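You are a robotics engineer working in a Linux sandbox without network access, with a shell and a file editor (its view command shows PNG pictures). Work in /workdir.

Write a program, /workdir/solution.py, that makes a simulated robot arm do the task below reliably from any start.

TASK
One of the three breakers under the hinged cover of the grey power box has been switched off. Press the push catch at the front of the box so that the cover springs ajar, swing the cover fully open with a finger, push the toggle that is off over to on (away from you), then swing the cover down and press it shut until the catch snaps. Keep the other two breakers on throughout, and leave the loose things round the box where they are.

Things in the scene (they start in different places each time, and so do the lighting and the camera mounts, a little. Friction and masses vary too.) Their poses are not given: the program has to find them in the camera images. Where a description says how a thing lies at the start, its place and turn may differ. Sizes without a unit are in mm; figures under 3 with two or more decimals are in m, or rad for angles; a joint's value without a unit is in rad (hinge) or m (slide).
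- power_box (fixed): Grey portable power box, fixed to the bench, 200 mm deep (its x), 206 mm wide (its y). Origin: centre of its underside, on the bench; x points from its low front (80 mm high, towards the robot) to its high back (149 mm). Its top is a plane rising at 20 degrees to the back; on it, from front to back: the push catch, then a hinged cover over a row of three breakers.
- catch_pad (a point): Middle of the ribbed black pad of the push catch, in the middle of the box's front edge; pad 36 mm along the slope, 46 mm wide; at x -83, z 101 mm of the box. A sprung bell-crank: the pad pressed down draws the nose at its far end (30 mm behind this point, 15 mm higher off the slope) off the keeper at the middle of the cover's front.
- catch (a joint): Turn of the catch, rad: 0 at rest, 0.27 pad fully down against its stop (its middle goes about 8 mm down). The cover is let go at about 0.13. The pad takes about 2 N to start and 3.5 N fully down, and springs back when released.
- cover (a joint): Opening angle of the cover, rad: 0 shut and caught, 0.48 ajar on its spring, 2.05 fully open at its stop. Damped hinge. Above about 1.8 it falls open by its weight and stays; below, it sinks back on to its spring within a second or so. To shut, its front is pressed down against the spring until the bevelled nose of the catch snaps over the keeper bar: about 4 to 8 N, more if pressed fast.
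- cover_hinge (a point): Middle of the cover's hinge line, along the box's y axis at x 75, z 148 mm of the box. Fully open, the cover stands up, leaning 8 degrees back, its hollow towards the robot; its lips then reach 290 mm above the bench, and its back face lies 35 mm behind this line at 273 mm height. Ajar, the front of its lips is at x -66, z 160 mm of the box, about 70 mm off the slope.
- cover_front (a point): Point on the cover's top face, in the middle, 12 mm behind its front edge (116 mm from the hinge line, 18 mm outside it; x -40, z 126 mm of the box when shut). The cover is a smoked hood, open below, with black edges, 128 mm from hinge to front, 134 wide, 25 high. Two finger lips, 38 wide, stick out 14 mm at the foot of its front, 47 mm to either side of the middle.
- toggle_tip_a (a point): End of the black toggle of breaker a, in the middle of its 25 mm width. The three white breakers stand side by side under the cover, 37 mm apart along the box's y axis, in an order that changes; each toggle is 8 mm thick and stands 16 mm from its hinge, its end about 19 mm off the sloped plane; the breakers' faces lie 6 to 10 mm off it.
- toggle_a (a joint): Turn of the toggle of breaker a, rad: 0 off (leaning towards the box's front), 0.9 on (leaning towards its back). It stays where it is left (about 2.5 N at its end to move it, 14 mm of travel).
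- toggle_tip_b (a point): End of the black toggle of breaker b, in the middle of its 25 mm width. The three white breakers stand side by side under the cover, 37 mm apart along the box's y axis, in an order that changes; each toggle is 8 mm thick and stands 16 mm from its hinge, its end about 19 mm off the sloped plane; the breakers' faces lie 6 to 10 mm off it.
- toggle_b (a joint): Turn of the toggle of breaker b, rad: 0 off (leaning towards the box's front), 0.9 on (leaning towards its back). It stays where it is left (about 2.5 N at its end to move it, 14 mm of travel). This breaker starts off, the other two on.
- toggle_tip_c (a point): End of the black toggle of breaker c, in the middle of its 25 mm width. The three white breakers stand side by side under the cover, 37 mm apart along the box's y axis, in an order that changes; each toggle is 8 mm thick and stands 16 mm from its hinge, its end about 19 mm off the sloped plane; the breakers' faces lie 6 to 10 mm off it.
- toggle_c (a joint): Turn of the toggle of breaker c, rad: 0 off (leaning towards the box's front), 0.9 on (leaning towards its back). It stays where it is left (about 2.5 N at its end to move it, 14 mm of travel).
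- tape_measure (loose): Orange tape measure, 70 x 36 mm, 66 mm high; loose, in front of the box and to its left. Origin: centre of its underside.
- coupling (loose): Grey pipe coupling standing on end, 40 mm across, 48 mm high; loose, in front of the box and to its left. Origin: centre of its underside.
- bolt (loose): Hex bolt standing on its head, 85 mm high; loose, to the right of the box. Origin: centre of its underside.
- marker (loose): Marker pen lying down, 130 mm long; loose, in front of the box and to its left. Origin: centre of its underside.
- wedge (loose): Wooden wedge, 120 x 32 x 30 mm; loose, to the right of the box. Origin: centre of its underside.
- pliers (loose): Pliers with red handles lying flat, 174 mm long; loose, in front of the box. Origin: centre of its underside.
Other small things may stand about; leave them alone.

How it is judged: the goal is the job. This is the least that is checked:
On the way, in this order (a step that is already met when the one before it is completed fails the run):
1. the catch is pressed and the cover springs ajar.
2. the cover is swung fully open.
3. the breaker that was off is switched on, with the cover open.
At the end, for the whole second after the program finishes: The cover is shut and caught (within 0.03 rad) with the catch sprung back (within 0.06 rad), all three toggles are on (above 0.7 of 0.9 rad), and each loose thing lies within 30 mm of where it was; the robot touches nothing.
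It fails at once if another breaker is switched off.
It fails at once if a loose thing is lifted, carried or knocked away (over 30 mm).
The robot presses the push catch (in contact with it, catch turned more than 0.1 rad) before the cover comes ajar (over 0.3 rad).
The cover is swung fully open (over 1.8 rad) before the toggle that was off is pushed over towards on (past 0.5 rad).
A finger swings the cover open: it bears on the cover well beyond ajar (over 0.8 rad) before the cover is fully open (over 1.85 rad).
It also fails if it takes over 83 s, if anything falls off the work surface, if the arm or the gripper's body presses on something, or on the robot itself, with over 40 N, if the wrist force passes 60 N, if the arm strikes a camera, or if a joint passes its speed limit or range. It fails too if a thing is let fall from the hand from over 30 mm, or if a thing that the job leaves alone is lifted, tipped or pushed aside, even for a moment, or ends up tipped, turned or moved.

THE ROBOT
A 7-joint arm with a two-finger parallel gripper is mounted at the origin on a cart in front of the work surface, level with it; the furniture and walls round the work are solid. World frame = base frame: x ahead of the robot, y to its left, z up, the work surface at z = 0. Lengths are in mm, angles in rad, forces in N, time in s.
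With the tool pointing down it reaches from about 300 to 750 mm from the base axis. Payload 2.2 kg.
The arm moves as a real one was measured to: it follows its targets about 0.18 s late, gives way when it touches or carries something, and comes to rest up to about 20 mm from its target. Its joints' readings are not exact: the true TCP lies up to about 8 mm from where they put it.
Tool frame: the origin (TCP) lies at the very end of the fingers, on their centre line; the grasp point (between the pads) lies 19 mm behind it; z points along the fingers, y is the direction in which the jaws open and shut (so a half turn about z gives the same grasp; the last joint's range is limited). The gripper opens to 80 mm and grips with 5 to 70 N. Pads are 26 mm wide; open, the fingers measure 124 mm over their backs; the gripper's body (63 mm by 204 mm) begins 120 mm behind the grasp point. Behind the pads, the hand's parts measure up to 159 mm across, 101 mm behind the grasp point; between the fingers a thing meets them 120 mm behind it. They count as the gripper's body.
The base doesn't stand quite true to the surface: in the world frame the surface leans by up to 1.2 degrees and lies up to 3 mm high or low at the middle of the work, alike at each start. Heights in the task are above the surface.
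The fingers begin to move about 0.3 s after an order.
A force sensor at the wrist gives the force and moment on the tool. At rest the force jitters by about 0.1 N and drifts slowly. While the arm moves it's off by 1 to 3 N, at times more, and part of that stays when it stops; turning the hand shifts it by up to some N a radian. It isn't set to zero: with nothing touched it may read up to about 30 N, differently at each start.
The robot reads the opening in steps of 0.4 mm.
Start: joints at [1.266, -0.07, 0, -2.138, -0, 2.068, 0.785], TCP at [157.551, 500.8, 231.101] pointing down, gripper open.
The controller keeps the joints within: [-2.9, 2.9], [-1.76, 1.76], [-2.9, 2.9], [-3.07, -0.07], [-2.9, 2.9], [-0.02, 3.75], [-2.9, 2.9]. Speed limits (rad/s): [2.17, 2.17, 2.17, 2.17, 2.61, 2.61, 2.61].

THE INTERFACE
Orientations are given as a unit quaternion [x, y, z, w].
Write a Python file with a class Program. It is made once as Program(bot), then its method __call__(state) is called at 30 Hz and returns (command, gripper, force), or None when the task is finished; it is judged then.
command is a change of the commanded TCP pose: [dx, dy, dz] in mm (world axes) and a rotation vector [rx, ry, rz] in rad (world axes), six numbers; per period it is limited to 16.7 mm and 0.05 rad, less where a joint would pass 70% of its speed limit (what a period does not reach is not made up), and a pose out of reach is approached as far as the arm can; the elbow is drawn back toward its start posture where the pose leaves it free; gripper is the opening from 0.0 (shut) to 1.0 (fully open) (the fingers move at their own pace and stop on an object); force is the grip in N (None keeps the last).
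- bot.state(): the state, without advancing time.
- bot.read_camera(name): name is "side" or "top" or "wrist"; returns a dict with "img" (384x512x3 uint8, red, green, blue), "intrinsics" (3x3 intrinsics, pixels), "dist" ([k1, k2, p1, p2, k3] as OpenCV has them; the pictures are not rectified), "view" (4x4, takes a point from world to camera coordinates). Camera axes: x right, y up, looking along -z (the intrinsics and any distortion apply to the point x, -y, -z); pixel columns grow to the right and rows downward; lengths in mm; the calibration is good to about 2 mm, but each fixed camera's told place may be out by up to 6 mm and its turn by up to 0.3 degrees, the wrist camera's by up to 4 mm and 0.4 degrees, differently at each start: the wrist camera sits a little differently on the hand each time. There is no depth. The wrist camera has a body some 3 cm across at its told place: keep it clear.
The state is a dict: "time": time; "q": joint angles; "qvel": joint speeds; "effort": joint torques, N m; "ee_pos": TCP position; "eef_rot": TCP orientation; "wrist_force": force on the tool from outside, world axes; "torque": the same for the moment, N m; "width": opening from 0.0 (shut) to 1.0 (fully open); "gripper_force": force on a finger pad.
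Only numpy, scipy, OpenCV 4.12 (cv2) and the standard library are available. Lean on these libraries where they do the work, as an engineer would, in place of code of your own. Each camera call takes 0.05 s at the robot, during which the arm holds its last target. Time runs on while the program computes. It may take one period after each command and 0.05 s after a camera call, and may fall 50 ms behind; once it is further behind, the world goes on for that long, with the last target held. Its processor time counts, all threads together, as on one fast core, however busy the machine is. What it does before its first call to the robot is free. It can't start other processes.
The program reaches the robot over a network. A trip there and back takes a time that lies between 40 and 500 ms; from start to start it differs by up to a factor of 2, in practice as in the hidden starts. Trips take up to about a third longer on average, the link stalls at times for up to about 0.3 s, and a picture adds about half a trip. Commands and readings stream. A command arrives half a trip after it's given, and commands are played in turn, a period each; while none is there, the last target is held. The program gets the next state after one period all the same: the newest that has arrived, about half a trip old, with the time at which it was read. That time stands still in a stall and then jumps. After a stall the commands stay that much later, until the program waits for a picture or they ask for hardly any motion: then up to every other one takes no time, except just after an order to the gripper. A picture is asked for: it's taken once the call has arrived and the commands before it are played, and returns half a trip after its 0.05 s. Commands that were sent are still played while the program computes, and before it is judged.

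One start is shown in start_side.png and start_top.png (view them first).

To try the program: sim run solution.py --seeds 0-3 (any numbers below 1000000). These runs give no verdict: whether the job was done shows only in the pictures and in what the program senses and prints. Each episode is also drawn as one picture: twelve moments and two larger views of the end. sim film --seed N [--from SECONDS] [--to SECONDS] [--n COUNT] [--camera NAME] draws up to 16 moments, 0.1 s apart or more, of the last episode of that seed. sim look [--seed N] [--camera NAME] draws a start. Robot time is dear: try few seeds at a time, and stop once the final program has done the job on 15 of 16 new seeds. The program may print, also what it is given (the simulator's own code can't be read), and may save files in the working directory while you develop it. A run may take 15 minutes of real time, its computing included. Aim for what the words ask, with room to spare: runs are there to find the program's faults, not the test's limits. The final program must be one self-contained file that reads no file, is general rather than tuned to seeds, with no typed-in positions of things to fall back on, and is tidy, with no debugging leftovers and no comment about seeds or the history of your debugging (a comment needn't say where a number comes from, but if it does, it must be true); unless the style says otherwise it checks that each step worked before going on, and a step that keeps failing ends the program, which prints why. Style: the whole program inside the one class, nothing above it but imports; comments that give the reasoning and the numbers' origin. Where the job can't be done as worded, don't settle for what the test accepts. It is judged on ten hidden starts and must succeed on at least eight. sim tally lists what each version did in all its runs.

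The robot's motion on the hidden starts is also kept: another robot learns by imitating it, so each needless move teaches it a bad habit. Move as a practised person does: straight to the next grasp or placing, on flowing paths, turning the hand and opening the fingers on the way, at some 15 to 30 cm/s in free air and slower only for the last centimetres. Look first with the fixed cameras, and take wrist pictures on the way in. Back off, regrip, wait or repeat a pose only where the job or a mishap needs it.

View /workdir/start_side.png

View /workdir/start_top.png

```bash
cd /workdir; ls -la; sim --help; sim run --help; sim look --help; sim film --help; nproc; python3 -c "import cv2,scipy,numpy;print(cv2.__version__,scipy.__version__,numpy.__version__)"
```

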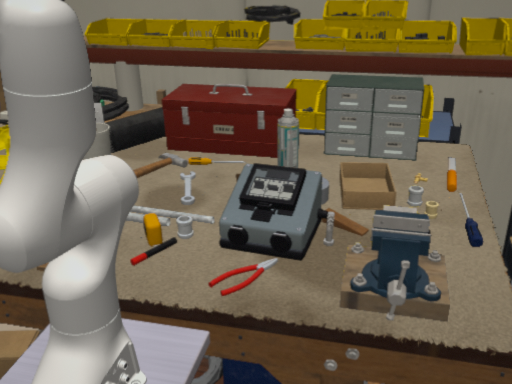

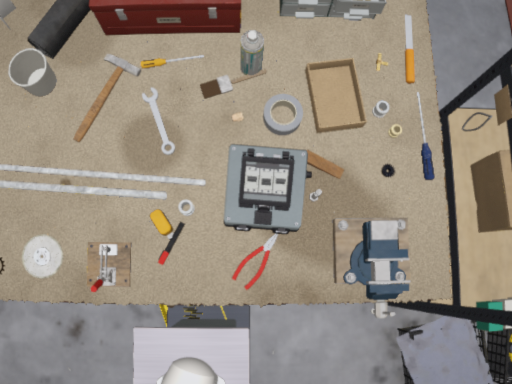

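```text
total 504
drwxr-xr-x  3 agent agent   4096 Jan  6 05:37 .
drwxr-xr-x 23 root  root    4096 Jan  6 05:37 ..
drwxr-xr-x  2 agent agent   4096 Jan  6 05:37 pics
-rw-r--r--  1 agent agent 249125 Jan  1  1970 start_side.png
-rw-r--r--  1 agent agent 250359 Jan  1  1970 start_top.png
usage: sim [-h] {run,look,film,tally} ...

positional arguments:
  {run,look,film,tally}

options:
  -h, --help            show this help message and exit
usage: sim run [-h] [--seeds SEEDS] [--film] program

positional arguments:
  program

options:
  -h, --help     show this help message and exit
  --seeds SEEDS
  --film
usage: sim look [-h] [--seed SEED] [--camera CAMERA]

options:
  -h, --help       show this help message and exit
  --seed SEED
  --camera CAMERA
usage: sim film [-h] [--seed SEED] [--from START] [--to STOP] [--n N]
                [--camera CAMERA]

options:
  -h, --help       show this help message and exit
  --seed SEED
  --from START
  --to STOP
  --n N
  --camera CAMERA
4
4.12.0 1.16.1 2.3.5
```

```bash
cd /workdir; mkdir -p dev data; cat > dev/cap.py <<'E'
import numpy as np, pickle, os, glob
class Program:
    def __init__(s,bot):
        s.bot=bot
    def __call__(s,st):
        d={n:s.bot.read_camera(n) for n in('top','side','wrist')}
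        d['st']=st; d['st2']=s.bot.state()
        k=len(glob.glob('/workdir/data/cap*.pkl'))
        pickle.dump(d,open('/workdir/data/cap%d.pkl'%k,'wb'))
        np.set_printoptions(precision=3,suppress=True)
        if k==0:
          print(st)
          for n in('top','side','wrist'): print(n,{a:b for a,b in d[n].items() if a!='img'})
        print(k,st['time'],d['st2']['time'])
        return None
E
sim run dev/cap.py --seeds 0-0; sim look --seed 1 --camera top; ls pics; sim tally
```

```text
seed 0: ran (1.93 s)
  peaks (forces smoothed over 0.04 s; joint_speed as a share of its limit): {'wrist_N': 0.03, 'joint_speed': 0.0}
  printed:
    {'time': 0.0, 'q': array([ 1.266, -0.065,  0.   , -2.139, -0.   ,  2.068,  0.785]), 'qvel': array([-0.004, -0.001, -0.003, -0.   ,  0.002,  0.005,  0.001]), 'effort': array([ -0.43 , -28.746,  -0.483,  23.179,   0.549,   2.523,   0.066]), 'ee_pos': array([157.328, 500.097, 228.239]), 'eef_rot': array([ 0.806,  0.592, -0.002,  0.002]), 'wrist_force': array([  8.374,  16.162, -27.076]), 'torque': array([ 0.415, -0.519, -0.183]), 'gripper_force': 0.0, 'width': 1.0011304347826087}
    top {'intrinsics': array([[502.163,   0.   , 246.817],
           [  0.   , 502.163, 185.74 ],
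           [  0.   ,   0.   ,   1.   ]]), 'dist': array([-0.192,  0.   ,  0.   ,  0.   ,  0.   ]), 'view': array([[    0.003,    -1.   ,    -0.008,  -129.367],
           [    0.989,     0.001,     0.145,  -537.198],
           [   -0.145,    -0.008,     0.989, -1347.373],
           [    0.   ,     0.   ,     0.   ,     1.   ]])}
    side {'intrinsics': array([[548.466,   0.   , 254.883],
           [  0.   , 548.466, 188.604],
           [  0.   ,   0.   ,   1.   ]]), 'dist': array([0.018, 0.   , 0.   , 0.   , 0.   ]), 'view': array([[   0.229,   -0.973,   -0.032, -267.62 ],
           [   0.439,    0.074,    0.895, -307.374],
           [  -0.869,   -0.22 ,    0.444, -963.023],
           [   0.   ,    0.   ,    0.   ,    1.   ]])}
    wrist {'intrinsics': array([[372.625,   0.   , 256.43 ],
           [  0.   , 372.625, 185.986],
           [  0.   ,   0.   ,   1.   ]]), 'dist': array([-0.,  0.,  0.,  0.,  0.]), 'view': array([[   0.954,   -0.299,    0.   ,   -6.5  ],
           [   0.287,    0.914,   -0.288, -464.743],
           [   0.086,    0.275,    0.958, -571.147],
           [   0.   ,    0.   ,    0.   ,    1.   ]])}
    0 0.0 0.5833
1 run
picture: /workdir/pics/look_1.png
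look_1.png
version 1, dev/cap.py: 1 runs, on seeds 0; peak wrist force 0 N, highest fall 0 mm, largest shift of a thing to be left alone 0 mm
The program as it stands hasn't run.
```

```bash
cd /workdir; sim run dev/cap.py --seeds 1-9 | grep -v peaks; ls pics data; cat > dev/m.py <<'E'
import pickle,cv2,numpy as np
T=[];S=[]
for k in range(10):
    d=pickle.load(open(f'data/cap{k}.pkl','rb'))
    T.append(cv2.resize(d['top']['img'][110:270,190:350],None,fx=3,fy=3,interpolation=cv2.INTER_CUBIC))
    S.append(cv2.resize(d['side']['img'][130:290,190:350],None,fx=3,fy=3,interpolation=cv2.INTER_CUBIC))
    for n in('top','side','wrist'): print(k,n,np.linalg.inv(d[n]['view'])[:3,3].round(0),d[n]['intrinsics'][0,0].round(1),d[n]['dist'][0].round(3))
for n,L in(('t',T),('s',S)):
    cv2.imwrite(f'pics/{n}.png',np.vstack([np.hstack(L[:3]),np.hstack(L[3:6]),np.hstack(L[6:9])])[...,::-1])
cv2.imwrite('pics/w.png',d['wrist']['img'][...,::-1])
E
python3 dev/m.py
```

View /workdir/pics/t.png

View /workdir/pics/s.png

View /workdir/pics/w.png

```text
seed 1: ran (1.85 s)
  printed:
    1 0.0 0.5083
seed 2: ran (1.91 s)
  printed:
    2 0.0 0.5583
seed 3: ran (1.79 s)
  printed:
    3 0.0 0.45
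seed 4: ran (1.86 s)
  printed:
    4 0.0 0.5083
seed 5: ran (1.76 s)
  printed:
    6 0.0 0.425
seed 6: ran (1.78 s)
  printed:
    5 0.0 0.4417
seed 7: ran (1.92 s)
  printed:
    7 0.0 0.575
seed 8: ran (1.87 s)
  printed:
    8 0.0 0.5333
seed 9: ran (1.77 s)
  printed:
    9 0.0 0.4333
9 run
data:
cap0.pkl
cap1.pkl
cap2.pkl
cap3.pkl
cap4.pkl
cap5.pkl
cap6.pkl
cap7.pkl
cap8.pkl
cap9.pkl

pics:
look_1.png
0 top [ 337. -139. 1410.] 502.2 -0.192
0 side [-640. -449.  694.] 548.5 0.018
0 wrist [189. 580. 413.] 372.6 -0.0
1 top [ 336. -150. 1405.] 502.2 -0.192
1 side [-622. -444.  717.] 548.5 0.018
1 wrist [189. 580. 413.] 372.6 -0.0
2 top [ 323. -158. 1434.] 502.2 -0.192
2 side [-617. -449.  712.] 548.5 0.018
2 wrist [189. 580. 413.] 372.6 -0.0
3 top [ 338. -158. 1429.] 502.2 -0.192
3 side [-640. -452.  709.] 548.5 0.018
3 wrist [189. 580. 413.] 372.6 -0.0
4 top [ 338. -151. 1402.] 502.2 -0.192
4 side [-632. -443.  719.] 548.5 0.018
4 wrist [189. 580. 413.] 372.6 -0.0
5 top [ 320. -170. 1430.] 502.2 -0.192
5 side [-637. -455.  720.] 548.5 0.018
5 wrist [189. 580. 413.] 372.6 -0.0
6 top [ 312. -152. 1434.] 502.2 -0.192
6 side [-610. -454.  702.] 548.5 0.018
6 wrist [189. 580. 413.] 372.6 -0.0
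7 top [ 337. -140. 1401.] 502.2 -0.192
7 side [-639. -468.  688.] 548.5 0.018
7 wrist [189. 580. 413.] 372.6 -0.0
8 top [ 312. -145. 1425.] 502.2 -0.192
8 side [-612. -440.  710.] 548.5 0.018
8 wrist [189. 580. 413.] 372.6 -0.0
9 top [ 309. -157. 1432.] 502.2 -0.192
9 side [-622. -469.  702.] 548.5 0.018
9 wrist [189. 580. 413.] 372.6 -0.0
```

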